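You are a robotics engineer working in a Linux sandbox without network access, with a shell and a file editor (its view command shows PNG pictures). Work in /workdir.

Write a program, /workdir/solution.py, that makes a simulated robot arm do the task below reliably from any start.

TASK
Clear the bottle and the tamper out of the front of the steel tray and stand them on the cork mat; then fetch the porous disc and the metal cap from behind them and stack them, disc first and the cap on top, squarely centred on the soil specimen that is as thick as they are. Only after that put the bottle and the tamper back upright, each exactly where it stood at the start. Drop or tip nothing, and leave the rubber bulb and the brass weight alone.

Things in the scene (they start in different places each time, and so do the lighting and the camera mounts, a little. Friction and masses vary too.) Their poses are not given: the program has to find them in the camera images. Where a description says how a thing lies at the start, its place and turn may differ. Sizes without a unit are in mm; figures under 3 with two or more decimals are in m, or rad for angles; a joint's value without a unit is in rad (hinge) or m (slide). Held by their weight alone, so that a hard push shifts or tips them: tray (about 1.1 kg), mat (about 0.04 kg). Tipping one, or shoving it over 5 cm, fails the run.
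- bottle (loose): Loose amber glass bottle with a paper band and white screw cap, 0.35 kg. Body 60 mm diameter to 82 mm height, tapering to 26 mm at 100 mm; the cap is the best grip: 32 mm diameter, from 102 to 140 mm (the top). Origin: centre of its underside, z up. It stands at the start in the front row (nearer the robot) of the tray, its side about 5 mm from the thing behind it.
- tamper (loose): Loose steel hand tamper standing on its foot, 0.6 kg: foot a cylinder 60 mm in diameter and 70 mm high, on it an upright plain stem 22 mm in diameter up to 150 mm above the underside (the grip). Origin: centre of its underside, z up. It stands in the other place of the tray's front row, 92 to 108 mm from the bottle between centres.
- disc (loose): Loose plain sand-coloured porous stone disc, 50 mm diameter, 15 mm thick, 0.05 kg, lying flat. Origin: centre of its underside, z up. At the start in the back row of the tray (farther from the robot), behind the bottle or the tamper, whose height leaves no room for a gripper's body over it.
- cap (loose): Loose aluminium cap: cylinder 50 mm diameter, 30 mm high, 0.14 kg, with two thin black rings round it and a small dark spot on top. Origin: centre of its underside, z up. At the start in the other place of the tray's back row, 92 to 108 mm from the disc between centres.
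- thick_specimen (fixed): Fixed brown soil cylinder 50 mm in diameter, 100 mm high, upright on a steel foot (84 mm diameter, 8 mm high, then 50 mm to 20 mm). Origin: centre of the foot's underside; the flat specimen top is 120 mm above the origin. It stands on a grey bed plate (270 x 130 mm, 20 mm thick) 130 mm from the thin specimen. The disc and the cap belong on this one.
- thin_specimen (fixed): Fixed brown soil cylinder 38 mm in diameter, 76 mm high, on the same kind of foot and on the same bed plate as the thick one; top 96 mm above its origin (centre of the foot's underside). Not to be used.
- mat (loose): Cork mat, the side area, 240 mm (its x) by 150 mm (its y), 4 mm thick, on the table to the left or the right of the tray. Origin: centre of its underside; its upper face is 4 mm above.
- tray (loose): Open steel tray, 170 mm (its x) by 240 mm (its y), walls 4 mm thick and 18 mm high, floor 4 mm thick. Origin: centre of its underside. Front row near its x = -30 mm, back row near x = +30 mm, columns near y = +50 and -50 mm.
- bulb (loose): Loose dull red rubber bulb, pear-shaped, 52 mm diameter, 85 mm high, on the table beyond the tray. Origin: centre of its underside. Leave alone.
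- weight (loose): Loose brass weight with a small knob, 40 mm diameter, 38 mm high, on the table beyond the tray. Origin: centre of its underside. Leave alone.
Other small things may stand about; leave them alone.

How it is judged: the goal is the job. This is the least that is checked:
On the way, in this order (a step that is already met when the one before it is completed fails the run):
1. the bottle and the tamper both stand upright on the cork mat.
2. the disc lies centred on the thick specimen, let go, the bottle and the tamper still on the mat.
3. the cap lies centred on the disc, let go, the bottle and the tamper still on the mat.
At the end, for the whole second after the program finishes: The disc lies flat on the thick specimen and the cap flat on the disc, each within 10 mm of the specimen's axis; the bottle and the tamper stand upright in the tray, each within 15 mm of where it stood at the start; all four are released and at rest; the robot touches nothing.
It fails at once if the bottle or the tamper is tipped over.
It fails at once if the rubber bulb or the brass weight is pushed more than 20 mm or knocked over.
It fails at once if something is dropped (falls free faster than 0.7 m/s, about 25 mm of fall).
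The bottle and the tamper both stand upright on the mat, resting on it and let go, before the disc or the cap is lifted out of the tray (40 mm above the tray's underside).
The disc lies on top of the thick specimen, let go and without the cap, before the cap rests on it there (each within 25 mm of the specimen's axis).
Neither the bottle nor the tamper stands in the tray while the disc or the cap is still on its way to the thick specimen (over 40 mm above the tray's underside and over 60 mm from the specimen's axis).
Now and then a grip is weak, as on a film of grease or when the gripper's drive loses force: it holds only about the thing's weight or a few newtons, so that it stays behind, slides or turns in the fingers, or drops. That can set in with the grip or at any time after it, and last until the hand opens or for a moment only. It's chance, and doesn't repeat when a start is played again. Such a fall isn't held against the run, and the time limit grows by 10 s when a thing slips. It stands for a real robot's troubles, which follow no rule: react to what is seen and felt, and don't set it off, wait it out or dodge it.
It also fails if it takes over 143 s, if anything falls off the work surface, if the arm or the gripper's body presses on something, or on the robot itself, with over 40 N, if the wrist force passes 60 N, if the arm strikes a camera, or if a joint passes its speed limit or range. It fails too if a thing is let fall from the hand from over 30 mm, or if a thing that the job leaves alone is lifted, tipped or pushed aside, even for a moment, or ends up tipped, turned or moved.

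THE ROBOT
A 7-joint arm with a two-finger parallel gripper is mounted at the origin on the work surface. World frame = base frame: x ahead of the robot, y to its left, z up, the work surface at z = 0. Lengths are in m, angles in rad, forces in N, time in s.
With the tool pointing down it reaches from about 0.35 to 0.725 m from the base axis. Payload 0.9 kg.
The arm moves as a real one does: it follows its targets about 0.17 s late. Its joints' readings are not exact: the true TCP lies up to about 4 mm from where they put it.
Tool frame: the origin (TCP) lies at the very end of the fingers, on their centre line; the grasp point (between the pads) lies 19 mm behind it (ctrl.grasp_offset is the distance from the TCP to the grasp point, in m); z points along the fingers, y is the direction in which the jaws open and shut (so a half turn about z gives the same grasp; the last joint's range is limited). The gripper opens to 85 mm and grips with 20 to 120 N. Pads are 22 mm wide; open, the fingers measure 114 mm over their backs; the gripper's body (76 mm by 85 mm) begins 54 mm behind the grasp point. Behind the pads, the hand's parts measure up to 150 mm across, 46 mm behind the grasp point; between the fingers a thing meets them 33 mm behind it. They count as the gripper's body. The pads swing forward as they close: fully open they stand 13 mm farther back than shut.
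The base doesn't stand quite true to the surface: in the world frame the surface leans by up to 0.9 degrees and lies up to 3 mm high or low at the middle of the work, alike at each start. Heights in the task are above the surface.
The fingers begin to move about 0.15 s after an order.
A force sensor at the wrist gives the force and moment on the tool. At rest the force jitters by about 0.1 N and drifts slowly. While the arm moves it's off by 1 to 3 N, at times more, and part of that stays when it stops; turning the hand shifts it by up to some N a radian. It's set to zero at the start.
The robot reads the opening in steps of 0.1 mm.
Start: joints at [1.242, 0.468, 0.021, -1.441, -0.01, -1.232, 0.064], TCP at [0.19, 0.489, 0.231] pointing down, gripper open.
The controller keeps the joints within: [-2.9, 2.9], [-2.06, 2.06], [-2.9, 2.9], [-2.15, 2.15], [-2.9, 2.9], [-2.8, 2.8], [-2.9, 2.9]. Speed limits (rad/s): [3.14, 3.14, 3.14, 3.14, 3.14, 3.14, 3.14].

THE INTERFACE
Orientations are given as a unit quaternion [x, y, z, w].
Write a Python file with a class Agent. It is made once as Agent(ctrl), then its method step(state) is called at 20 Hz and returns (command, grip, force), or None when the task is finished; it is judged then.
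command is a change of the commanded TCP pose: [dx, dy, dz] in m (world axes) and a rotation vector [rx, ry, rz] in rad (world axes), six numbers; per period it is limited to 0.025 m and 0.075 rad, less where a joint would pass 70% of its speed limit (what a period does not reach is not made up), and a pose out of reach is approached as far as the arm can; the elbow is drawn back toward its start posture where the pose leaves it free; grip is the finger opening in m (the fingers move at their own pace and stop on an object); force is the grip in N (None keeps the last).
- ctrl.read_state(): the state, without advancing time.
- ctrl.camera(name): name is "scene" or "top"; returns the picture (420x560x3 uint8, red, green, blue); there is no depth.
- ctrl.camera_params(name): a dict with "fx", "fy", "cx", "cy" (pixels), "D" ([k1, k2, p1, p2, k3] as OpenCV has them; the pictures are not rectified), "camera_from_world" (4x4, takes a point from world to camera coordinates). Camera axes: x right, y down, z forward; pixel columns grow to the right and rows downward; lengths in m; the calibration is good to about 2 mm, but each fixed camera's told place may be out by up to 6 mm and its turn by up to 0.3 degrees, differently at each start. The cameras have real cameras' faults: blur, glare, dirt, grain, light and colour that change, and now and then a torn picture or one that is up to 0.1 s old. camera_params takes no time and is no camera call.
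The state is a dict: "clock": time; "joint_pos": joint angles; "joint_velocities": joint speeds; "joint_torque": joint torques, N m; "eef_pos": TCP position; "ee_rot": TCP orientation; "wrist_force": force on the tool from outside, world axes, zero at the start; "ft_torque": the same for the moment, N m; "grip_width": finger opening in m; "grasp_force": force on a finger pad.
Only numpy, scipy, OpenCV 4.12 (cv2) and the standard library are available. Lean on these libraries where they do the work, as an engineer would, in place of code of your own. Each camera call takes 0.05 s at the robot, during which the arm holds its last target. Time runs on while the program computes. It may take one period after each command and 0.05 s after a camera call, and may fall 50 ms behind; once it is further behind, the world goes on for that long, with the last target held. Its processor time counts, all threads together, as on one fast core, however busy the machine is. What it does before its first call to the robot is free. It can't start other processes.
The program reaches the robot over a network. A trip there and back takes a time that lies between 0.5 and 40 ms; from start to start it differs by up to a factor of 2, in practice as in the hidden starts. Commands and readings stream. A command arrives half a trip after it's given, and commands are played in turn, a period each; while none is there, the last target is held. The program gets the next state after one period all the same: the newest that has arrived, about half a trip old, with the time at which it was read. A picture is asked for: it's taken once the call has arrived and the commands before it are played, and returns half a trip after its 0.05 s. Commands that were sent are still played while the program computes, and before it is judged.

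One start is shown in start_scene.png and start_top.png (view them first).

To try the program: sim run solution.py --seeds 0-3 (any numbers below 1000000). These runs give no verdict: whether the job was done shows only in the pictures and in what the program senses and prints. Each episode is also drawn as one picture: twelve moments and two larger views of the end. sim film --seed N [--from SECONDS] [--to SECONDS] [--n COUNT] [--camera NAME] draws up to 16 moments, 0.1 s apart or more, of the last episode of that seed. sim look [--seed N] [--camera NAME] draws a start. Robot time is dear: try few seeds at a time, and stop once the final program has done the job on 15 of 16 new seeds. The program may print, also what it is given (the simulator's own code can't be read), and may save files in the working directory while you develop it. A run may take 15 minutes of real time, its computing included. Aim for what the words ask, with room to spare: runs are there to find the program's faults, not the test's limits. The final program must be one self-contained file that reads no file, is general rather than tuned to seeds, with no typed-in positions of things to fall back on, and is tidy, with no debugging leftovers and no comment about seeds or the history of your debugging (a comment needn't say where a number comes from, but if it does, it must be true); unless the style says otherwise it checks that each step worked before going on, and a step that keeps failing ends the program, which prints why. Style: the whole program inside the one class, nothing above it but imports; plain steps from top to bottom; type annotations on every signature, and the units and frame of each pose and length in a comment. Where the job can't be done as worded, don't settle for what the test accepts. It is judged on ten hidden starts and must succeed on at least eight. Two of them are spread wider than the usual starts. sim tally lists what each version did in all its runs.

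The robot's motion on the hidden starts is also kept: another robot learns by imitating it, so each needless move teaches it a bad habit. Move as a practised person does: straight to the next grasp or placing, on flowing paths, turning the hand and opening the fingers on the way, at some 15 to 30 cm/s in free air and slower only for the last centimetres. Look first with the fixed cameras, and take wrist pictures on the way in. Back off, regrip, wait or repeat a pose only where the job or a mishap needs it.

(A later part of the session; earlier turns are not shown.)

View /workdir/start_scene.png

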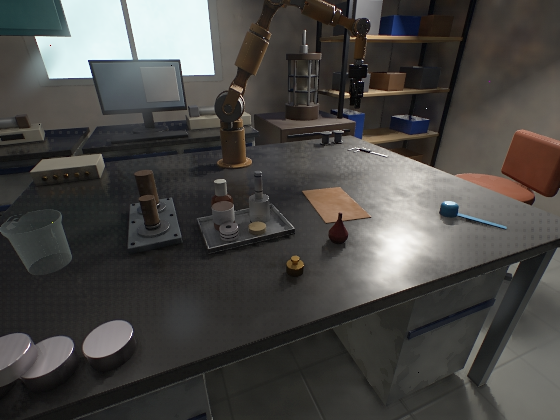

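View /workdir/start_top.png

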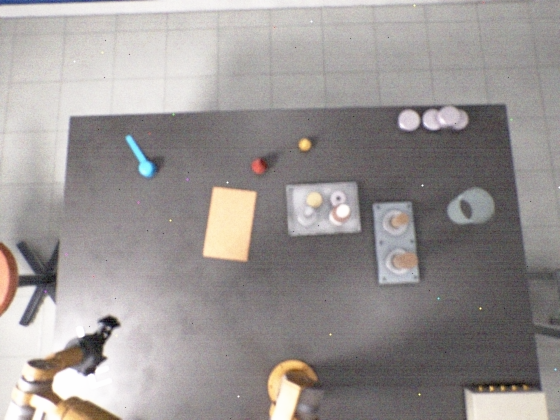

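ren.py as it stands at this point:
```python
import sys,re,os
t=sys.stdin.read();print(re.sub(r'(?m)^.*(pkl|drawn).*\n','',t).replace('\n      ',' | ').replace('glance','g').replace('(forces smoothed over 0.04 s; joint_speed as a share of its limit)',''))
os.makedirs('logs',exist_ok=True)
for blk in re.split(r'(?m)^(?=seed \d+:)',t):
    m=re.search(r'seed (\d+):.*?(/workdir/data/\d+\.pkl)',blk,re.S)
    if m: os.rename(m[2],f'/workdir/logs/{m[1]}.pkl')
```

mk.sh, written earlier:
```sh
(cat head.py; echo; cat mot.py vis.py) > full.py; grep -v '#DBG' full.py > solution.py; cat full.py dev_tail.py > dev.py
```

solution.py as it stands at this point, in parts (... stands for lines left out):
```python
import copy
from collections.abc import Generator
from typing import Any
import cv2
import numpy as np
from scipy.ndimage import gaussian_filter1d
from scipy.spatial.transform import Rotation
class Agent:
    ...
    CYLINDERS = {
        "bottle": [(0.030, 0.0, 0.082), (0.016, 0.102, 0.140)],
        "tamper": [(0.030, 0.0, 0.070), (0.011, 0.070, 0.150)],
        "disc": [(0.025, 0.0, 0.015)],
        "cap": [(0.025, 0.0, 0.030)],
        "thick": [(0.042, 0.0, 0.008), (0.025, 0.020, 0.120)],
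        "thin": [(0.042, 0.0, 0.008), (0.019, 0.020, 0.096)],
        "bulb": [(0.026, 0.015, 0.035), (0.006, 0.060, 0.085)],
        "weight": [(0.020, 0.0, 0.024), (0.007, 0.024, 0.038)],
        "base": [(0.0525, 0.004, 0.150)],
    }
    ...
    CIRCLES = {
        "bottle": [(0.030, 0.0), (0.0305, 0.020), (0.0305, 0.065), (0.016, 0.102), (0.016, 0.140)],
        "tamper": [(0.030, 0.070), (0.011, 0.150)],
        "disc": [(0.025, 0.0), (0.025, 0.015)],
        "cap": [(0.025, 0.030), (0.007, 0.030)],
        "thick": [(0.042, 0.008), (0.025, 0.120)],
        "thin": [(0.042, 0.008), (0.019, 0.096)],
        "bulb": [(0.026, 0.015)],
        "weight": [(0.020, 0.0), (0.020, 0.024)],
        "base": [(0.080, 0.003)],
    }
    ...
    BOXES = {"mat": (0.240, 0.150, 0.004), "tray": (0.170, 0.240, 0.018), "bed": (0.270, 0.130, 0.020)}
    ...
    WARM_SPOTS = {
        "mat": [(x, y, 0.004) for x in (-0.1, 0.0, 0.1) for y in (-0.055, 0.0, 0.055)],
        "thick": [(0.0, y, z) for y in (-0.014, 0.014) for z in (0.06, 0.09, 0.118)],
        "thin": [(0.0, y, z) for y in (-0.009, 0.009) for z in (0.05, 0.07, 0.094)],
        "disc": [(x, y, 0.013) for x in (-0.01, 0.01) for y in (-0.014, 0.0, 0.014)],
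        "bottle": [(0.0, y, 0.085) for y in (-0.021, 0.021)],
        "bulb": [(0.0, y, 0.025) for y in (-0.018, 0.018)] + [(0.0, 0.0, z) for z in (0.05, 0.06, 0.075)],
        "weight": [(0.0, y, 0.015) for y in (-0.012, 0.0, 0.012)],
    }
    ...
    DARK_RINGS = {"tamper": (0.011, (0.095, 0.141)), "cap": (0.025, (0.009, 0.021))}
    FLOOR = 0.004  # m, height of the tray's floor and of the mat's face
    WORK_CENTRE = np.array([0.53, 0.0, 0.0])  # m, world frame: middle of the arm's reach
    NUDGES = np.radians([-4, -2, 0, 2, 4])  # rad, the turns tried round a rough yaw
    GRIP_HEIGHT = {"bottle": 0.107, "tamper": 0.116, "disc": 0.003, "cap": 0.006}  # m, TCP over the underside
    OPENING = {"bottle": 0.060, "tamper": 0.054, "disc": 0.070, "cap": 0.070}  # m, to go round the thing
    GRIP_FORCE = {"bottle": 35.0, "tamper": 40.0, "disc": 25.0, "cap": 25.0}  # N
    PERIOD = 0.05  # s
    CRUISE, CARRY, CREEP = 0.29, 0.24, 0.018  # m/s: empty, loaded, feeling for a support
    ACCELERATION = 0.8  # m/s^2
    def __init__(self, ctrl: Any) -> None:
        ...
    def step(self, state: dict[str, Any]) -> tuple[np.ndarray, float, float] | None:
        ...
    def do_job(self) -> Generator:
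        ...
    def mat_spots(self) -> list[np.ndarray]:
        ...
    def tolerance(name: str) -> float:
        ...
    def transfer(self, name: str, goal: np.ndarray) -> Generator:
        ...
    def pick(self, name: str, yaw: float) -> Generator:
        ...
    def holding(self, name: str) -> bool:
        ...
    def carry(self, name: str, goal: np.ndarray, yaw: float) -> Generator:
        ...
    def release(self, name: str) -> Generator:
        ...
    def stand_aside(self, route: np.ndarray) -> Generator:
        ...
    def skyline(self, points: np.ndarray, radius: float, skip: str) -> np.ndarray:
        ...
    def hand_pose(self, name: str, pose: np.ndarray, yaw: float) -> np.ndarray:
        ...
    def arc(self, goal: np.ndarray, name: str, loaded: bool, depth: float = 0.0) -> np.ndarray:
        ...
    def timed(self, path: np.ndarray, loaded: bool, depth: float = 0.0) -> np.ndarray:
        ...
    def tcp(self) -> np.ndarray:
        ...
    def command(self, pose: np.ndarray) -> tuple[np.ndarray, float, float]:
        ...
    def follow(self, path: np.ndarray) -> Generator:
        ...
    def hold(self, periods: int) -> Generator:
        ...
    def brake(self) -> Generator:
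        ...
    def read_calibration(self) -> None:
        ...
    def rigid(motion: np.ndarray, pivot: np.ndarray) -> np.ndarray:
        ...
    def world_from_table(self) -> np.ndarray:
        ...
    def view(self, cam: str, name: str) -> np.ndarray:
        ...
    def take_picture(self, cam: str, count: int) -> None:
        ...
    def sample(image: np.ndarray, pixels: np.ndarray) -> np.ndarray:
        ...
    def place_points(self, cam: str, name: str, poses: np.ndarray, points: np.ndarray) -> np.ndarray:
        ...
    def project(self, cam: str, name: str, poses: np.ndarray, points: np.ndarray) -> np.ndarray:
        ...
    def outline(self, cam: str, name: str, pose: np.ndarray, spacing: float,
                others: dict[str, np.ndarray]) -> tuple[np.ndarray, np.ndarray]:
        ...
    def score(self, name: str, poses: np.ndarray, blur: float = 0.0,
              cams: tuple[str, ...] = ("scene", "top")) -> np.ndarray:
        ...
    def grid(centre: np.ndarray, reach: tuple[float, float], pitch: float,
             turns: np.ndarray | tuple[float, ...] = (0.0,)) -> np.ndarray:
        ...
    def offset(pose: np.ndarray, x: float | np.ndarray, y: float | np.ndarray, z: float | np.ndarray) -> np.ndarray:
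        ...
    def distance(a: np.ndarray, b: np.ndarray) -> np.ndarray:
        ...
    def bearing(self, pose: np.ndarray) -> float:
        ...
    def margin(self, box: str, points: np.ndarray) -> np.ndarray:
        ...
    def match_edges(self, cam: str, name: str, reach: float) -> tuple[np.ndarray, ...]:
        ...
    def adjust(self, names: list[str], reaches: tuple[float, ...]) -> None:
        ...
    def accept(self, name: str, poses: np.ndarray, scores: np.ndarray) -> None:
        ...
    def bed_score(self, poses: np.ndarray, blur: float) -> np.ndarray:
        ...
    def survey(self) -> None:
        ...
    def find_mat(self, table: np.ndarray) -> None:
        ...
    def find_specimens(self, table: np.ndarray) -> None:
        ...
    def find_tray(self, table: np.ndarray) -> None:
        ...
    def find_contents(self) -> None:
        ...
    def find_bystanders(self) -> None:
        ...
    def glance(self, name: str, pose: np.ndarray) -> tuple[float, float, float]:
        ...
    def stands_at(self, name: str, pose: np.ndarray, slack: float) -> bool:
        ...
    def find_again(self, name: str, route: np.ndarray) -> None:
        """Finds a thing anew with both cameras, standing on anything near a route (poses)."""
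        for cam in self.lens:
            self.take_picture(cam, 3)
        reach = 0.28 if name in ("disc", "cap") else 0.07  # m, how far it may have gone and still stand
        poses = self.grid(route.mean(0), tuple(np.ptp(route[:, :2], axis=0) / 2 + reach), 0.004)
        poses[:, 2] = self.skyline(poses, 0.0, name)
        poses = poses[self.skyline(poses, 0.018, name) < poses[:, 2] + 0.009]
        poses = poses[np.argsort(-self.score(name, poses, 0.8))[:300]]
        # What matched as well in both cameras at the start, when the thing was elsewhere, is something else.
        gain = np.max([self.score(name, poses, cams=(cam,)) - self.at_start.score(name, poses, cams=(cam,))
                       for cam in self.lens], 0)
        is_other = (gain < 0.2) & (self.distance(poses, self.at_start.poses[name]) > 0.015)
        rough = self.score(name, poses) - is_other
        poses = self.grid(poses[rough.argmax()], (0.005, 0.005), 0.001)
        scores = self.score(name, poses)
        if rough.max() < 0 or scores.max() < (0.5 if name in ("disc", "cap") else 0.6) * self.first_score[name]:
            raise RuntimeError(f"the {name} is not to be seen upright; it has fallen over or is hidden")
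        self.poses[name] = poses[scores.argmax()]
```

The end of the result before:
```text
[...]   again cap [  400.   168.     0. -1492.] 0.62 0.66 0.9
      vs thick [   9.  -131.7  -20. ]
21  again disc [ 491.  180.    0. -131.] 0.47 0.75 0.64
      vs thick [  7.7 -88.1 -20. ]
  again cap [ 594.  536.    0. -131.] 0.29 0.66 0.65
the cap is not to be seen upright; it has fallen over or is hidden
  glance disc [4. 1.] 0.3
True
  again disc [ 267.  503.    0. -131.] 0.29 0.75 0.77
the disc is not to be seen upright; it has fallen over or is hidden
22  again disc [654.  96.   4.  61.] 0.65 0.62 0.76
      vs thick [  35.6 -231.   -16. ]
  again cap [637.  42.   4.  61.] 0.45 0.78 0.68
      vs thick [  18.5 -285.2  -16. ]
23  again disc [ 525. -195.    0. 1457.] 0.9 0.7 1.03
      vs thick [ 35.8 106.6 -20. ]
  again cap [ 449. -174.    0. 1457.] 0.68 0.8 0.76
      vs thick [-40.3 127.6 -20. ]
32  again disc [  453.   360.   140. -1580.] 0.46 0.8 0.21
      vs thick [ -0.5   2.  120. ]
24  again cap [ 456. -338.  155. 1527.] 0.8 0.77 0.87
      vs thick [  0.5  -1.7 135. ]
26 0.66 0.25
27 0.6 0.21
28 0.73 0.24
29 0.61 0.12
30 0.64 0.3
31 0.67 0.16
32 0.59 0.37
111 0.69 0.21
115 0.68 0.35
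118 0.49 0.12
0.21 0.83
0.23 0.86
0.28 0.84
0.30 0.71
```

```bash
cd /workdir; python3 - <<'E'
v=open('vis.py').read()
v=v.replace("gain < 0.2)","gain < 0.15)").replace('''        if rough.max() < 0 or scores.max() < (0.5 if name in ("disc", "cap") else 0.6) * self.first_score[name]:''','''        if rough.max() < 0 or scores.max() < min(0.34, 0.6 * self.first_score[name]):''')
open('vis.py','w').write(v)
E
sh mk.sh; sed -n '300,$p' solution.py; awk 'length>120' solution.py; grep -n "DBG\|self.sc\b\|seed" solution.py
```

```bash
cd /workdir; cat > ends.py <<'E'
import sys,glob,os,cv2,numpy as np
r=[]
for s in sys.argv[1:]:
    im=cv2.imread(max(glob.glob(f'pics/film_*_{s}.png'),key=os.path.getmtime))
    r.append(np.hstack([cv2.resize(im[70:140,55:210],(620,280),interpolation=cv2.INTER_CUBIC),cv2.resize(im[815:955,710:1020],(620,280),interpolation=cv2.INTER_CUBIC),cv2.resize(im[820:1020,120:480],(504,280))]))
cv2.imwrite('a.png',np.vstack(r))
E
sim run solution.py --seeds 200-207 | python3 ren.py; python3 ends.py $(seq 200 207)
```

View /workdir/a.png

```text
        return np.vstack([np.linspace(start, path[0], 25), path, np.linspace(path[-1], goal - [0, 0, depth, 0], 40)])

    def timed(self, path: np.ndarray, loaded: bool, depth: float = 0.0) -> np.ndarray:
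        """A path's TCP poses, one a period: smooth, slower in bends, and creeping over the last `depth` m."""
        steps = np.linalg.norm(np.diff(path, axis=0) * [1, 1, 1, 0.24], axis=1)  # m; a radian counts 0.24 m
        path, steps = path[np.append(True, steps > 1e-7)], steps[steps > 1e-7]
        along = np.append(0, np.cumsum(steps))
        bend = np.linalg.norm(np.gradient(np.gradient(path[:, :3], along, axis=0), along, axis=0), axis=1)
        speed = np.clip(np.sqrt(self.ACCELERATION / (bend + 1e-6)), 0.08, self.CARRY if loaded else self.CRUISE)
        left = along[-1] - along - depth  # m
        ending = (self.CREEP, 0.06, 1.0) if loaded else (0.05, 0.15, 1.0)  # m/s
        speed = np.minimum(speed, np.interp(left, (0.004, 0.03, 0.2), ending))
        speed[[0, -1]] = 0
        speed = np.sqrt((speed ** 2 + 2 * self.ACCELERATION * abs(along[:, None] - along)).min(1))
        times = np.append(0, np.cumsum(2 * steps / (speed[1:] + speed[:-1])))
        ticks = np.linspace(0, times[-1], int(times[-1] / self.PERIOD) + 2)[1:]
        return np.column_stack([np.interp(ticks, times, column) for column in path.T])

    # ------------------------------------------------------------------ the arm

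    def tcp(self) -> np.ndarray:
        """The measured TCP position (m)."""
        return (np.linalg.inv(self.world_from_table()) @ np.append(self.state["eef_pos"], 1))[:3]

    def command(self, pose: np.ndarray) -> tuple[np.ndarray, float, float]:
        """The command that takes the TCP toward a pose, by no more than one period allows."""
        self.target = self.target + (pose - self.target) / max(np.linalg.norm((pose - self.target)[:3]) / 0.024, 1)
        frame = self.world_from_table()
        position = frame[:3, :3] @ self.target[:3] + frame[:3, 3]  # m, world frame
        rotation = Rotation.from_matrix(frame[:3, :3]) * Rotation.from_euler("xz", [np.pi, self.target[3]])
        change = np.append(position - self.sent[0], (rotation * self.sent[1].inv()).as_rotvec())
        self.sent = (position, rotation)
        return change, self.opening, self.force

    def follow(self, path: np.ndarray) -> Generator:
        """Moves the empty hand along a path of TCP poses."""
        for pose in self.timed(path, False):
            yield self.command(pose)

    def hold(self, periods: int) -> Generator:
        """Keeps the present target."""
        for _ in range(periods):
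            yield self.command(self.target)

    def brake(self) -> Generator:
        """Stops a move short, without sinking onto what has just been lost."""
        height = max(self.target[2], self.tcp()[2] + 0.01)  # m
        while self.target[2] < height - 1e-6:
            yield self.command(np.array([*self.target[:2], height, self.target[3]]))

    # ------------------------------------------------------------------ cameras

    def read_calibration(self) -> None:
        """Reads what the cameras are told to be; the corrections to it start at zero."""
        self.lens, self.told, self.unwarp = {}, {}, {}
        for cam in ("scene", "top"):
            par = self.ctrl.camera_params(cam)
            lens = np.array([[par["fx"], 0, par["cx"]], [0, par["fy"], par["cy"]], [0, 0, 1]])  # px
            self.lens[cam], self.told[cam] = lens, np.array(par["camera_from_world"])
            self.unwarp[cam] = cv2.initUndistortRectifyMap(
                lens, np.array(par["D"]), None, lens, (560, 420), cv2.CV_32FC1)
        # [shift (m), rotation vector (rad)]: of each camera in its own frame, of the table in the world frame.
        self.correction = {key: np.zeros(6) for key in ("scene", "top", "table")}
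        self.colour, self.edges, self.warmth = {}, {}, {}

    @staticmethod
    def rigid(motion: np.ndarray, pivot: np.ndarray) -> np.ndarray:
        """The 4x4 transform of [shift (m), rotation vector (rad)] about a pivot (m, same frame)."""
        out = np.eye(4)
        out[:3, :3] = cv2.Rodrigues(motion[3:])[0]
        out[:3, 3] = motion[:3] + pivot - out[:3, :3] @ pivot
        return out

    def world_from_table(self) -> np.ndarray:
        """The 4x4 transform (m) from the table frame to the world frame."""
        return self.rigid(self.correction["table"], self.WORK_CENTRE)

    def view(self, cam: str, name: str) -> np.ndarray:
        """The 4x4 transform (m) to the camera frame: from the world for the base, else from the table."""
        from_world = self.rigid(self.correction[cam], np.zeros(3)) @ self.told[cam]
        return from_world if name == "base" else from_world @ self.world_from_table()

    def take_picture(self, cam: str, count: int) -> None:
        """Merges some pictures and derives the colour, edge and warmth maps from them."""
        shots = np.array([self.ctrl.camera(cam) for _ in range(count)])
        total = shots.sum(0, dtype=np.float32)
        if count > 2:  # leaving out each pixel's extremes removes a torn picture
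            total, count = total - shots.max(0) - shots.min(0), count - 2
        rgb = cv2.remap(total / count, *self.unwarp[cam], cv2.INTER_LINEAR, borderMode=cv2.BORDER_REPLICATE)
        opponent = np.array([[0.3, 0.5, 0.2], [0.8, 0.0, -0.8], [0.4, -0.8, 0.4]])
        colour = cv2.GaussianBlur(cv2.transform(rgb, opponent), (0, 0), 0.7 if cam == "scene" else 1.0)
        dx, dy = (cv2.Scharr(colour, -1, *order, scale=1 / 32) for order in ((1, 0), (0, 1)))
        xx, yy, xy = (cv2.transform(a * b, np.ones((1, 3))) for a, b in ((dx, dx), (dy, dy), (dx, dy)))
        strength = np.sqrt(xx + yy) + 1e-3
        grain = float(np.median(strength[::5, ::5]))
        # An edge is a vector at twice its normal's angle, whose length saturates at 1.
        scale = 1 / (strength * (strength + 4 * grain + 0.5))
        self.edges[cam] = cv2.merge([(xx - yy) * scale, 2 * xy * scale])
        warmth = colour[..., 1] / (colour[..., 0] + 15)
        self.warmth[cam] = np.clip((warmth - np.median(warmth[140:320:4, 100:460:4])) / 0.22, 0, 1)
        self.colour[cam] = colour / (4 * grain + 0.5)

    @staticmethod
    def sample(image: np.ndarray, pixels: np.ndarray) -> np.ndarray:
        """The image's values at an M x N x 2 array of places (px)."""
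        pixels = pixels.astype(np.float32, copy=False)
        return np.concatenate([cv2.remap(image, pixels[i:i + 30000], None, cv2.INTER_LINEAR)
                               for i in range(0, len(pixels), 30000)])

    # ------------------------------------------------------------------ shapes in the pictures

    def place_points(self, cam: str, name: str, poses: np.ndarray, points: np.ndarray) -> np.ndarray:
        """Own-frame points (m) at each pose, M x N x 3 (m); a round thing turns its x to the camera."""
        yaw = poses[:, 3]
        if name in self.CYLINDERS:
            eye = np.linalg.inv(self.view(cam, name))[:3, 3]
            yaw = np.arctan2(eye[1] - poses[:, 1], eye[0] - poses[:, 0])
        x, y, z = points.T
        zero, one = np.zeros_like(x), np.ones_like(x)
        basis = np.array([[x, y, zero], [-y, x, zero], [zero, zero, z],
                          [one, zero, zero], [zero, one, zero], [zero, zero, one]])
        factors = np.column_stack([np.cos(yaw), np.sin(yaw), np.ones(len(poses)), poses[:, :3]])
        return (factors @ basis.transpose(0, 2, 1).reshape(6, -1)).reshape(len(poses), -1, 3)

    def project(self, cam: str, name: str, poses: np.ndarray, points: np.ndarray) -> np.ndarray:
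        """Own-frame points (m) at each pose as the camera sees them, M x N x 2 (px)."""
        placed = self.place_points(cam, name, np.atleast_2d(poses), points)
        return cv2.perspectiveTransform(placed, self.lens[cam] @ self.view(cam, name)[:3])

    def outline(self, cam: str, name: str, pose: np.ndarray, spacing: float,
                others: dict[str, np.ndarray]) -> tuple[np.ndarray, np.ndarray]:
        """Starts and ends (m, own frame) of a thing's edges, cut every `spacing` m, as seen past other things."""
        lines = []
        if name in self.BOXES:
            corners = np.array([[1, 1, 2], [-1, 1, 2], [-1, -1, 2], [1, -1, 2]]) * self.BOXES[name] / 2
            for a, b in zip(corners, np.roll(corners, 1, 0)):
                lines.append(np.linspace(a, b, int(np.linalg.norm(b - a) / spacing / 2) + 2))
        for radius, z in self.CIRCLES.get(name, []):
            turn = np.linspace(0, 2 * np.pi, 4 * int(np.pi * radius / spacing / 2) + 5)
            lines.append(np.column_stack([radius * np.cos(turn), radius * np.sin(turn), np.full_like(turn, z)]))
        for radius, bottom, top in self.CYLINDERS.get(name, []):
            for y in (-radius, radius):
                lines.append(np.linspace([0, y, bottom], [0, y, top], round((top - bottom) / spacing) + 1))
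        starts, ends = np.vstack([line[:-1] for line in lines]), np.vstack([line[1:] for line in lines])

        # A piece is hidden if its ray to the camera passes through a known cylinder.
        spots = self.place_points(cam, name, pose[None], np.vstack([starts, ends]))[0]
        rays = np.linalg.inv(self.view(cam, name))[:3, 3] - spots
        hidden = np.zeros(len(spots), bool)
        for other, at in {**others, name: pose}.items():
            for radius, bottom, top in self.CYLINDERS.get(other, []):
                enter, leave = ((at[2] + z - spots[:, 2]) / rays[:, 2] for z in (bottom, top))
                nearest = ((at[:2] - spots[:, :2]) * rays[:, :2]).sum(1) / (rays[:, :2] ** 2).sum(1)
                nearest = np.clip(nearest, np.maximum(enter, 0), leave)
                miss = np.linalg.norm(spots[:, :2] + nearest[:, None] * rays[:, :2] - at[:2], axis=1)
                hidden |= (leave > 1e-4) & (miss < radius - 0.0002)
        seen = ~hidden.reshape(2, -1).any(0)
        seen[0] |= not seen.any()
        return starts[seen], ends[seen]

    def score(self, name: str, poses: np.ndarray, blur: float = 0.0,
              cams: tuple[str, ...] = ("scene", "top")) -> np.ndarray:
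        """For each pose, how well the thing's outline and colour match; `blur` (px) forgives misfit."""
        total = np.zeros(len(poses))
        # Other things hide the same part of it only as long as the poses lie close together (m).
        others = self.poses if (np.ptp(poses[:, :3], axis=0) < [0.12, 0.12, 0.001]).all() else {}
        for cam in cams:
            starts, ends = self.outline(cam, name, poses.mean(0), 0.016 if blur else 0.007, others)
            a, b = (self.project(cam, name, poses, points).astype(np.float32) for points in (starts, ends))
            edges = cv2.GaussianBlur(self.edges[cam], (0, 0), blur) if blur else self.edges[cam]
            seen = self.sample(edges, (a + b) / 2).view(np.complex64)[..., 0]
            along = (b - a).view(np.complex64)[..., 0]
            length = np.abs(along) + 1e-6
            total -= ((seen.conj() * along * along).real / length).sum(1) / length.sum(1) / len(cams)
            if name in self.WARM_SPOTS:
                pixels = self.project(cam, name, poses, np.array(self.WARM_SPOTS[name]))
                total += 0.3 * (self.sample(self.warmth[cam], pixels).mean(1) - 0.6) / len(cams)
        if name in self.DARK_RINGS:
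            radius, heights = self.DARK_RINGS[name]
            spots = np.array([(radius * np.cos(turn), radius * np.sin(turn), z + dz) for dz in (0, -0.006, 0.006)
                              for z in heights for turn in (-0.7, -0.25, 0.25, 0.7)])  # m, own frame
            grey = self.sample(self.colour["scene"], self.project("scene", name, poses, spots))[..., 0]
            ring, below, above = np.split(grey, 3, axis=1)
            total += 0.2 * np.tanh((np.minimum(below, above) - ring) / 3).mean(1)
        return total

    @staticmethod
    def grid(centre: np.ndarray, reach: tuple[float, float], pitch: float,
             turns: np.ndarray | tuple[float, ...] = (0.0,)) -> np.ndarray:
        """Poses round a centre pose: +-reach (m) in x and y at a pitch (m), with each added turn (rad)."""
        xs, ys = (np.arange(-round(r / pitch), round(r / pitch) + 1) * pitch for r in reach)
        return centre + np.stack(np.meshgrid(xs, ys, [0.0], turns), -1).reshape(-1, 4)

    @staticmethod
    def offset(pose: np.ndarray, x: float | np.ndarray, y: float | np.ndarray, z: float | np.ndarray) -> np.ndarray:
        """A pose, or each of several, moved by (x, y, z) m in its own frame."""
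        cos, sin = np.cos(pose[..., 3]), np.sin(pose[..., 3])
        return pose + np.stack(np.broadcast_arrays(cos * x - sin * y, sin * x + cos * y, z, 0.0), -1)

    @staticmethod
    def distance(a: np.ndarray, b: np.ndarray) -> np.ndarray:
        """The level distance (m) between points or poses."""
        return np.linalg.norm(a[..., :2] - b[..., :2], axis=-1)

    def bearing(self, pose: np.ndarray) -> float:
        """The direction (rad) in which the scene camera lies from a pose."""
        eye = np.linalg.inv(self.view("scene", "table"))[:3, 3]  # m
        return float(np.arctan2(eye[1] - pose[1], eye[0] - pose[0]))

    def margin(self, box: str, points: np.ndarray) -> np.ndarray:
        """How far (m) points or poses lie outside the rim of a flat thing; negative inside."""
        x, y, _, yaw = self.poses[box]
        local = (points[..., 0] - x + 1j * (points[..., 1] - y)) * np.exp(-1j * yaw)
        return np.maximum(abs(local.real) - self.BOXES[box][0] / 2, abs(local.imag) - self.BOXES[box][1] / 2)

    def match_edges(self, cam: str, name: str, reach: float) -> tuple[np.ndarray, ...]:
        """Outline points (m, own frame), the edges (px) within `reach` px of them, normals and weights."""
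        pose = self.poses[name]
        starts, ends = self.outline(cam, name, pose, 0.005, self.poses)
        points = (starts + ends) / 2
        along = (self.project(cam, name, pose, ends) - self.project(cam, name, pose, starts))[0]
        length = np.linalg.norm(along, axis=1) + 1e-6
        normals = along[:, ::-1] * [1, -1] / length[:, None]
        pixels = self.project(cam, name, pose, points)[0]
        steps = np.arange(-5, 5.01, 0.1)  # px
        profile = self.sample(self.colour[cam], pixels[:, None] + steps[:, None] * normals[:, None])
        slope = np.linalg.norm(gaussian_filter1d(profile, 4, axis=1, order=1, mode="nearest"), axis=2) * 10
        is_peak = (slope >= np.roll(slope, 1, 1)) & (slope >= np.roll(slope, -1, 1)) & (abs(steps) <= reach)
        merit = is_peak * slope / (slope + 1) * np.exp(-0.5 * (steps / reach) ** 2)
        found = pixels + steps[merit.argmax(1), None] * normals
        return points, found, normals, merit.max(1) * np.sqrt(length / max(length.sum(), 100.0) * 100)

    def adjust(self, names: list[str], reaches: tuple[float, ...]) -> None:
        """Fits the named poses, the cameras and the table to the pictures' edges, once for each reach (px)."""
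        # Each unknown is (array, index, standard deviation about zero in m or rad, what it belongs to).
        unknowns = [(self.poses[name], i, np.inf, name) for name in names if name != "base"
                    for i in ((0, 1, 3) if name in self.BOXES else (0, 1))]
        unknowns += [(self.correction[cam], i, 0.003 if i < 3 else 0.0025, cam)
                     for cam in self.lens for i in range(6)]
        unknowns += [(self.correction["table"], i, sd, "table") for i, sd in ((2, 0.002), (3, 0.008), (4, 0.008))]
        prior = np.array([sd ** -2.0 for _, _, sd, _ in unknowns])
        for reach in reaches:
            normal_matrix = np.diag(prior + 1e3)
            gradient = prior * [array[i] for array, i, _, _ in unknowns]
            for cam in self.lens:
                for name in names:
                    points, found, normals, weights = self.match_edges(cam, name, reach)
                    pixels = self.project(cam, name, self.poses[name], points)[0]
                    error = ((pixels - found) * normals).sum(1)  # px
                    jacobian = np.zeros((len(error), len(unknowns)))
                    for column, (array, i, _, owner) in enumerate(unknowns):
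                        if owner in (cam, name, "table"):
                            array[i] += 1e-5
                            moved = self.project(cam, name, self.poses[name], points)[0]
                            array[i] -= 1e-5
                            jacobian[:, column] = ((moved - pixels) * normals).sum(1) / 1e-5
                    weighted = jacobian.T * weights ** 2 / (1 + (error / (0.4 * reach)) ** 2)
                    normal_matrix += weighted @ jacobian
                    gradient += weighted @ error
            for (array, i, _, _), change in zip(unknowns, np.linalg.solve(normal_matrix, -gradient)):
                array[i] += change

    # ------------------------------------------------------------------ finding the things

    def accept(self, name: str, poses: np.ndarray, scores: np.ndarray) -> None:
        """Keeps the best-scoring pose, provided it looks like the thing at all."""
        if scores.max() < (0.2 if name in self.BOXES else 0.05):
            raise RuntimeError(f"cannot find the {name} in the pictures")
        self.poses[name], self.first_score[name] = poses[scores.argmax()].copy(), scores.max()

    def bed_score(self, poses: np.ndarray, blur: float) -> np.ndarray:
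        """The match of the bed plate at each pose, with the thick specimen on its +x half."""
        return (self.score("bed", poses, blur) + self.score("thick", self.offset(poses, 0.065, 0, 0.02), blur)
                + self.score("thin", self.offset(poses, -0.065, 0, 0.02), blur)) / 3

    def survey(self) -> None:
        """Finds every thing of the job, with fresh pictures if one cannot be made out."""
        table = self.grid(np.append(self.WORK_CENTRE, 0), (0.3, 0.65), 0.01)  # poses all over the arm's reach
        for tries_left in (2, 1, 0):
            self.read_calibration()
            for cam in self.lens:
                self.take_picture(cam, 5)
            self.poses = {"base": np.zeros(4)}  # the robot's own base helps to true the cameras
            self.adjust(["base"], (4.0, 3.0, 2.0))
            try:
                self.find_mat(table)
                self.find_specimens(table)
                self.find_tray(table)
                self.find_contents()
                break
            except RuntimeError:
                if not tries_left:
                    raise
        self.find_bystanders()
        # A copy of the agent keeps these pictures and poses, to tell later what has changed.
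        self.at_start = copy.copy(self)
        for kept in ("poses", "colour", "edges", "warmth"):
            setattr(self.at_start, kept, dict(getattr(self, kept)))

    def find_mat(self, table: np.ndarray) -> None:
        """Finds the mat among the table's poses, mainly by its outline, since glare can bleach it."""
        poses = np.vstack([table[::2] + [0, 0, 0, yaw] for yaw in np.radians(np.arange(-56, 57, 7))])
        poses = np.vstack([self.grid(pose, (0.01, 0.01), 0.005, self.NUDGES)
                           for pose in poses[np.argsort(-self.score("mat", poses, 2.0))[:20]]])
        self.accept("mat", poses, self.score("mat", poses, 1.0))
        self.adjust(["base", "mat"], (4.0, 3.0, 2.0))

    def find_specimens(self, table: np.ndarray) -> None:
        """Tries the bed plate in every direction round those of the table's poses that look like the thick specimen."""
        spots = table[self.margin("mat", table) > 0.05] + [0, 0, 0.02, 0]
        spots = spots[np.argsort(-self.score("thick", spots, 1.2))[:60]]
        poses = np.vstack([spots + [0, 0, 0, yaw] for yaw in np.radians(np.arange(-180, 180, 6))])
        poses = self.offset(poses, -0.065, 0, -0.02)
        poses = self.grid(poses[self.bed_score(poses, 1.5).argmax()], (0.009, 0.009), 0.003, self.NUDGES)
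        self.accept("bed", poses, self.bed_score(poses, 0.0))
        self.poses["thick"] = self.offset(self.poses["bed"], 0.065, 0, 0.02)
        self.poses["thin"] = self.offset(self.poses["bed"], -0.065, 0, 0.02)
        self.adjust(list(self.poses), (2.5, 2.0))

    def find_tray(self, table: np.ndarray) -> None:
        """Finds among the table's poses a rectangle with the bottle in front and the disc behind."""
        spots = table[(self.margin("bed", table) > 0.07) & (self.margin("mat", table) > 0.07)]
        poses = np.vstack([spots + [0, 0, 0, yaw] for yaw in np.radians(np.arange(-45, 46, 6))])
        poses = poses[np.argsort(-self.score("tray", poses, 1.5))[:300]]
        scores = self.score("tray", poses, 1.5)
        for name, x in (("bottle", -0.03), ("disc", 0.03)):
            scores += 0.3 * np.maximum(*(self.score(name, self.offset(poses, x, y, self.FLOOR), 1.5)
                                         for y in (-0.05, 0.05)))
        poses = self.grid(poses[scores.argmax()], (0.01, 0.01), 0.002, self.NUDGES)
        self.accept("tray", poses, self.score("tray", poses))

    def find_contents(self) -> None:
        """Finds the four things in the tray; each row holds its two one way round or the other."""
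        for row, x in ((("disc", "cap"), 0.029), (("bottle", "tamper"), -0.031)):
            local = self.grid(np.zeros(4), (0.012, 0.051), 0.0015)
            places = [self.offset(self.poses["tray"], x + local[:, 0], y + local[:, 1], self.FLOOR)
                      for y in (-0.044, 0.044)]
            off_row = 0.05 * (local[:, 0] / 0.01) ** 2
            scores = [[self.score(name, poses) - off_row for poses in places] for name in row]
            order = max(((0, 1), (1, 0)), key=lambda o: scores[0][o[0]].max() + scores[1][o[1]].max())
            for i, name in enumerate(row):
                self.accept(name, places[order[i]], scores[i][order[i]])
        self.adjust([name for name in self.poses if name not in ("tray", "tamper")], (2.0, 1.5, 1.5))
        poses = self.grid(self.poses["tamper"], (0.003, 0.003), 0.0005)
        self.accept("tamper", poses, self.score("tamper", poses))

    def find_bystanders(self) -> None:
        """Finds the bulb and the weight beyond the tray, only to keep clear of them."""
        spots = self.grid(self.offset(self.poses["tray"], 0.27, 0, 0), (0.2, 0.35), 0.006)
        spots = spots[np.all([self.margin(box, spots) > 0.015 for box in self.BOXES], 0)]
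        for name in ("bulb", "weight"):
            self.poses[name] = spots[self.score(name, spots, 1.0).argmax()]
            spots = spots[self.distance(spots, self.poses[name]) > 0.04]

    def glance(self, name: str, pose: np.ndarray) -> tuple[float, float, float]:
        """Looks for a thing near a pose with the scene camera, which sees in under the hand.

        Returns its offset (m) toward the camera, which is rough; its offset (m) across the
        line of sight, which is good; and how well it matches.
        """
        self.take_picture("scene", 1)
        local = self.grid(np.zeros(4), (0.015, 0.015), 0.001)
        poses = self.offset(np.append(pose[:3], self.bearing(pose)), local[:, 0], local[:, 1], 0)
        scores = self.score(name, poses, cams=("scene",))
        return *local[scores.argmax(), :2], scores.max()

    def stands_at(self, name: str, pose: np.ndarray, slack: float) -> bool:
        """Whether a thing is seen upright at a pose, give or take `slack` (m) toward the camera."""
        least = min(0.22, 0.45 * self.first_score[name])
        for _ in range(2):  # one picture may be torn
            toward, across, match = self.glance(name, pose)
            if match > least and abs(toward) < slack and abs(across) < self.tolerance(name):
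                return True
        return False

    def find_again(self, name: str, route: np.ndarray) -> None:
        """Finds a thing anew with both cameras, standing on anything near a route (poses)."""
        for cam in self.lens:
            self.take_picture(cam, 3)
        reach = 0.28 if name in ("disc", "cap") else 0.07  # m, how far it may have gone and still stand
        poses = self.grid(route.mean(0), tuple(np.ptp(route[:, :2], axis=0) / 2 + reach), 0.004)
        poses[:, 2] = self.skyline(poses, 0.0, name)
        poses = poses[self.skyline(poses, 0.018, name) < poses[:, 2] + 0.009]
        poses = poses[np.argsort(-self.score(name, poses, 0.8))[:300]]
        # What matched as well in both cameras at the start, when the thing was elsewhere, is something else.
        gain = np.max([self.score(name, poses, cams=(cam,)) - self.at_start.score(name, poses, cams=(cam,))
                       for cam in self.lens], 0)
        is_other = (gain < 0.15) & (self.distance(poses, self.at_start.poses[name]) > 0.015)
        rough = self.score(name, poses) - is_other
        poses = self.grid(poses[rough.argmax()], (0.005, 0.005), 0.001)
        scores = self.score(name, poses)
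        if rough.max() < 0 or scores.max() < min(0.34, 0.6 * self.first_score[name]):
            raise RuntimeError(f"the {name} is not to be seen upright; it has fallen over or is hidden")
        self.poses[name] = poses[scores.argmax()]
```

```text
seed 200: ran (46.28 s, 0.91 s of it while the program computed)
  peaks : {'wrist_N': 11.29, 'joint_speed': 0.22}
  printed:
    Done.
seed 201: ran (42.33 s, 0.76 s of it while the program computed)
  peaks : {'wrist_N': 17.51, 'joint_speed': 0.22}
  printed:
    Done.
seed 202: ran (46.98 s, 0.85 s of it while the program computed)
  peaks : {'wrist_N': 14.11, 'joint_speed': 0.25}
  printed:
    Done.
seed 203: ran (42.79 s, 0.7 s of it while the program computed)
  peaks : {'wrist_N': 12.72, 'joint_speed': 0.23}
  printed:
    Done.
seed 204: ran (43.48 s, 0.81 s of it while the program computed)
  peaks : {'wrist_N': 16.78, 'joint_speed': 0.24}
  printed:
    Done.
seed 205: ran (43.45 s, 0.82 s of it while the program computed)
  peaks : {'wrist_N': 19.76, 'joint_speed': 0.27}
  printed:
    Done.
seed 206: ran (48.04 s, 0.78 s of it while the program computed)
  peaks : {'wrist_N': 14.88, 'joint_speed': 0.31}
  printed:
    The disc slipped out of the fingers.
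    Done.
seed 207: ran (44.85 s, 0.81 s of it while the program computed)
  peaks : {'wrist_N': 18.96, 'joint_speed': 0.27}
  printed:
    Done.
8 run
```

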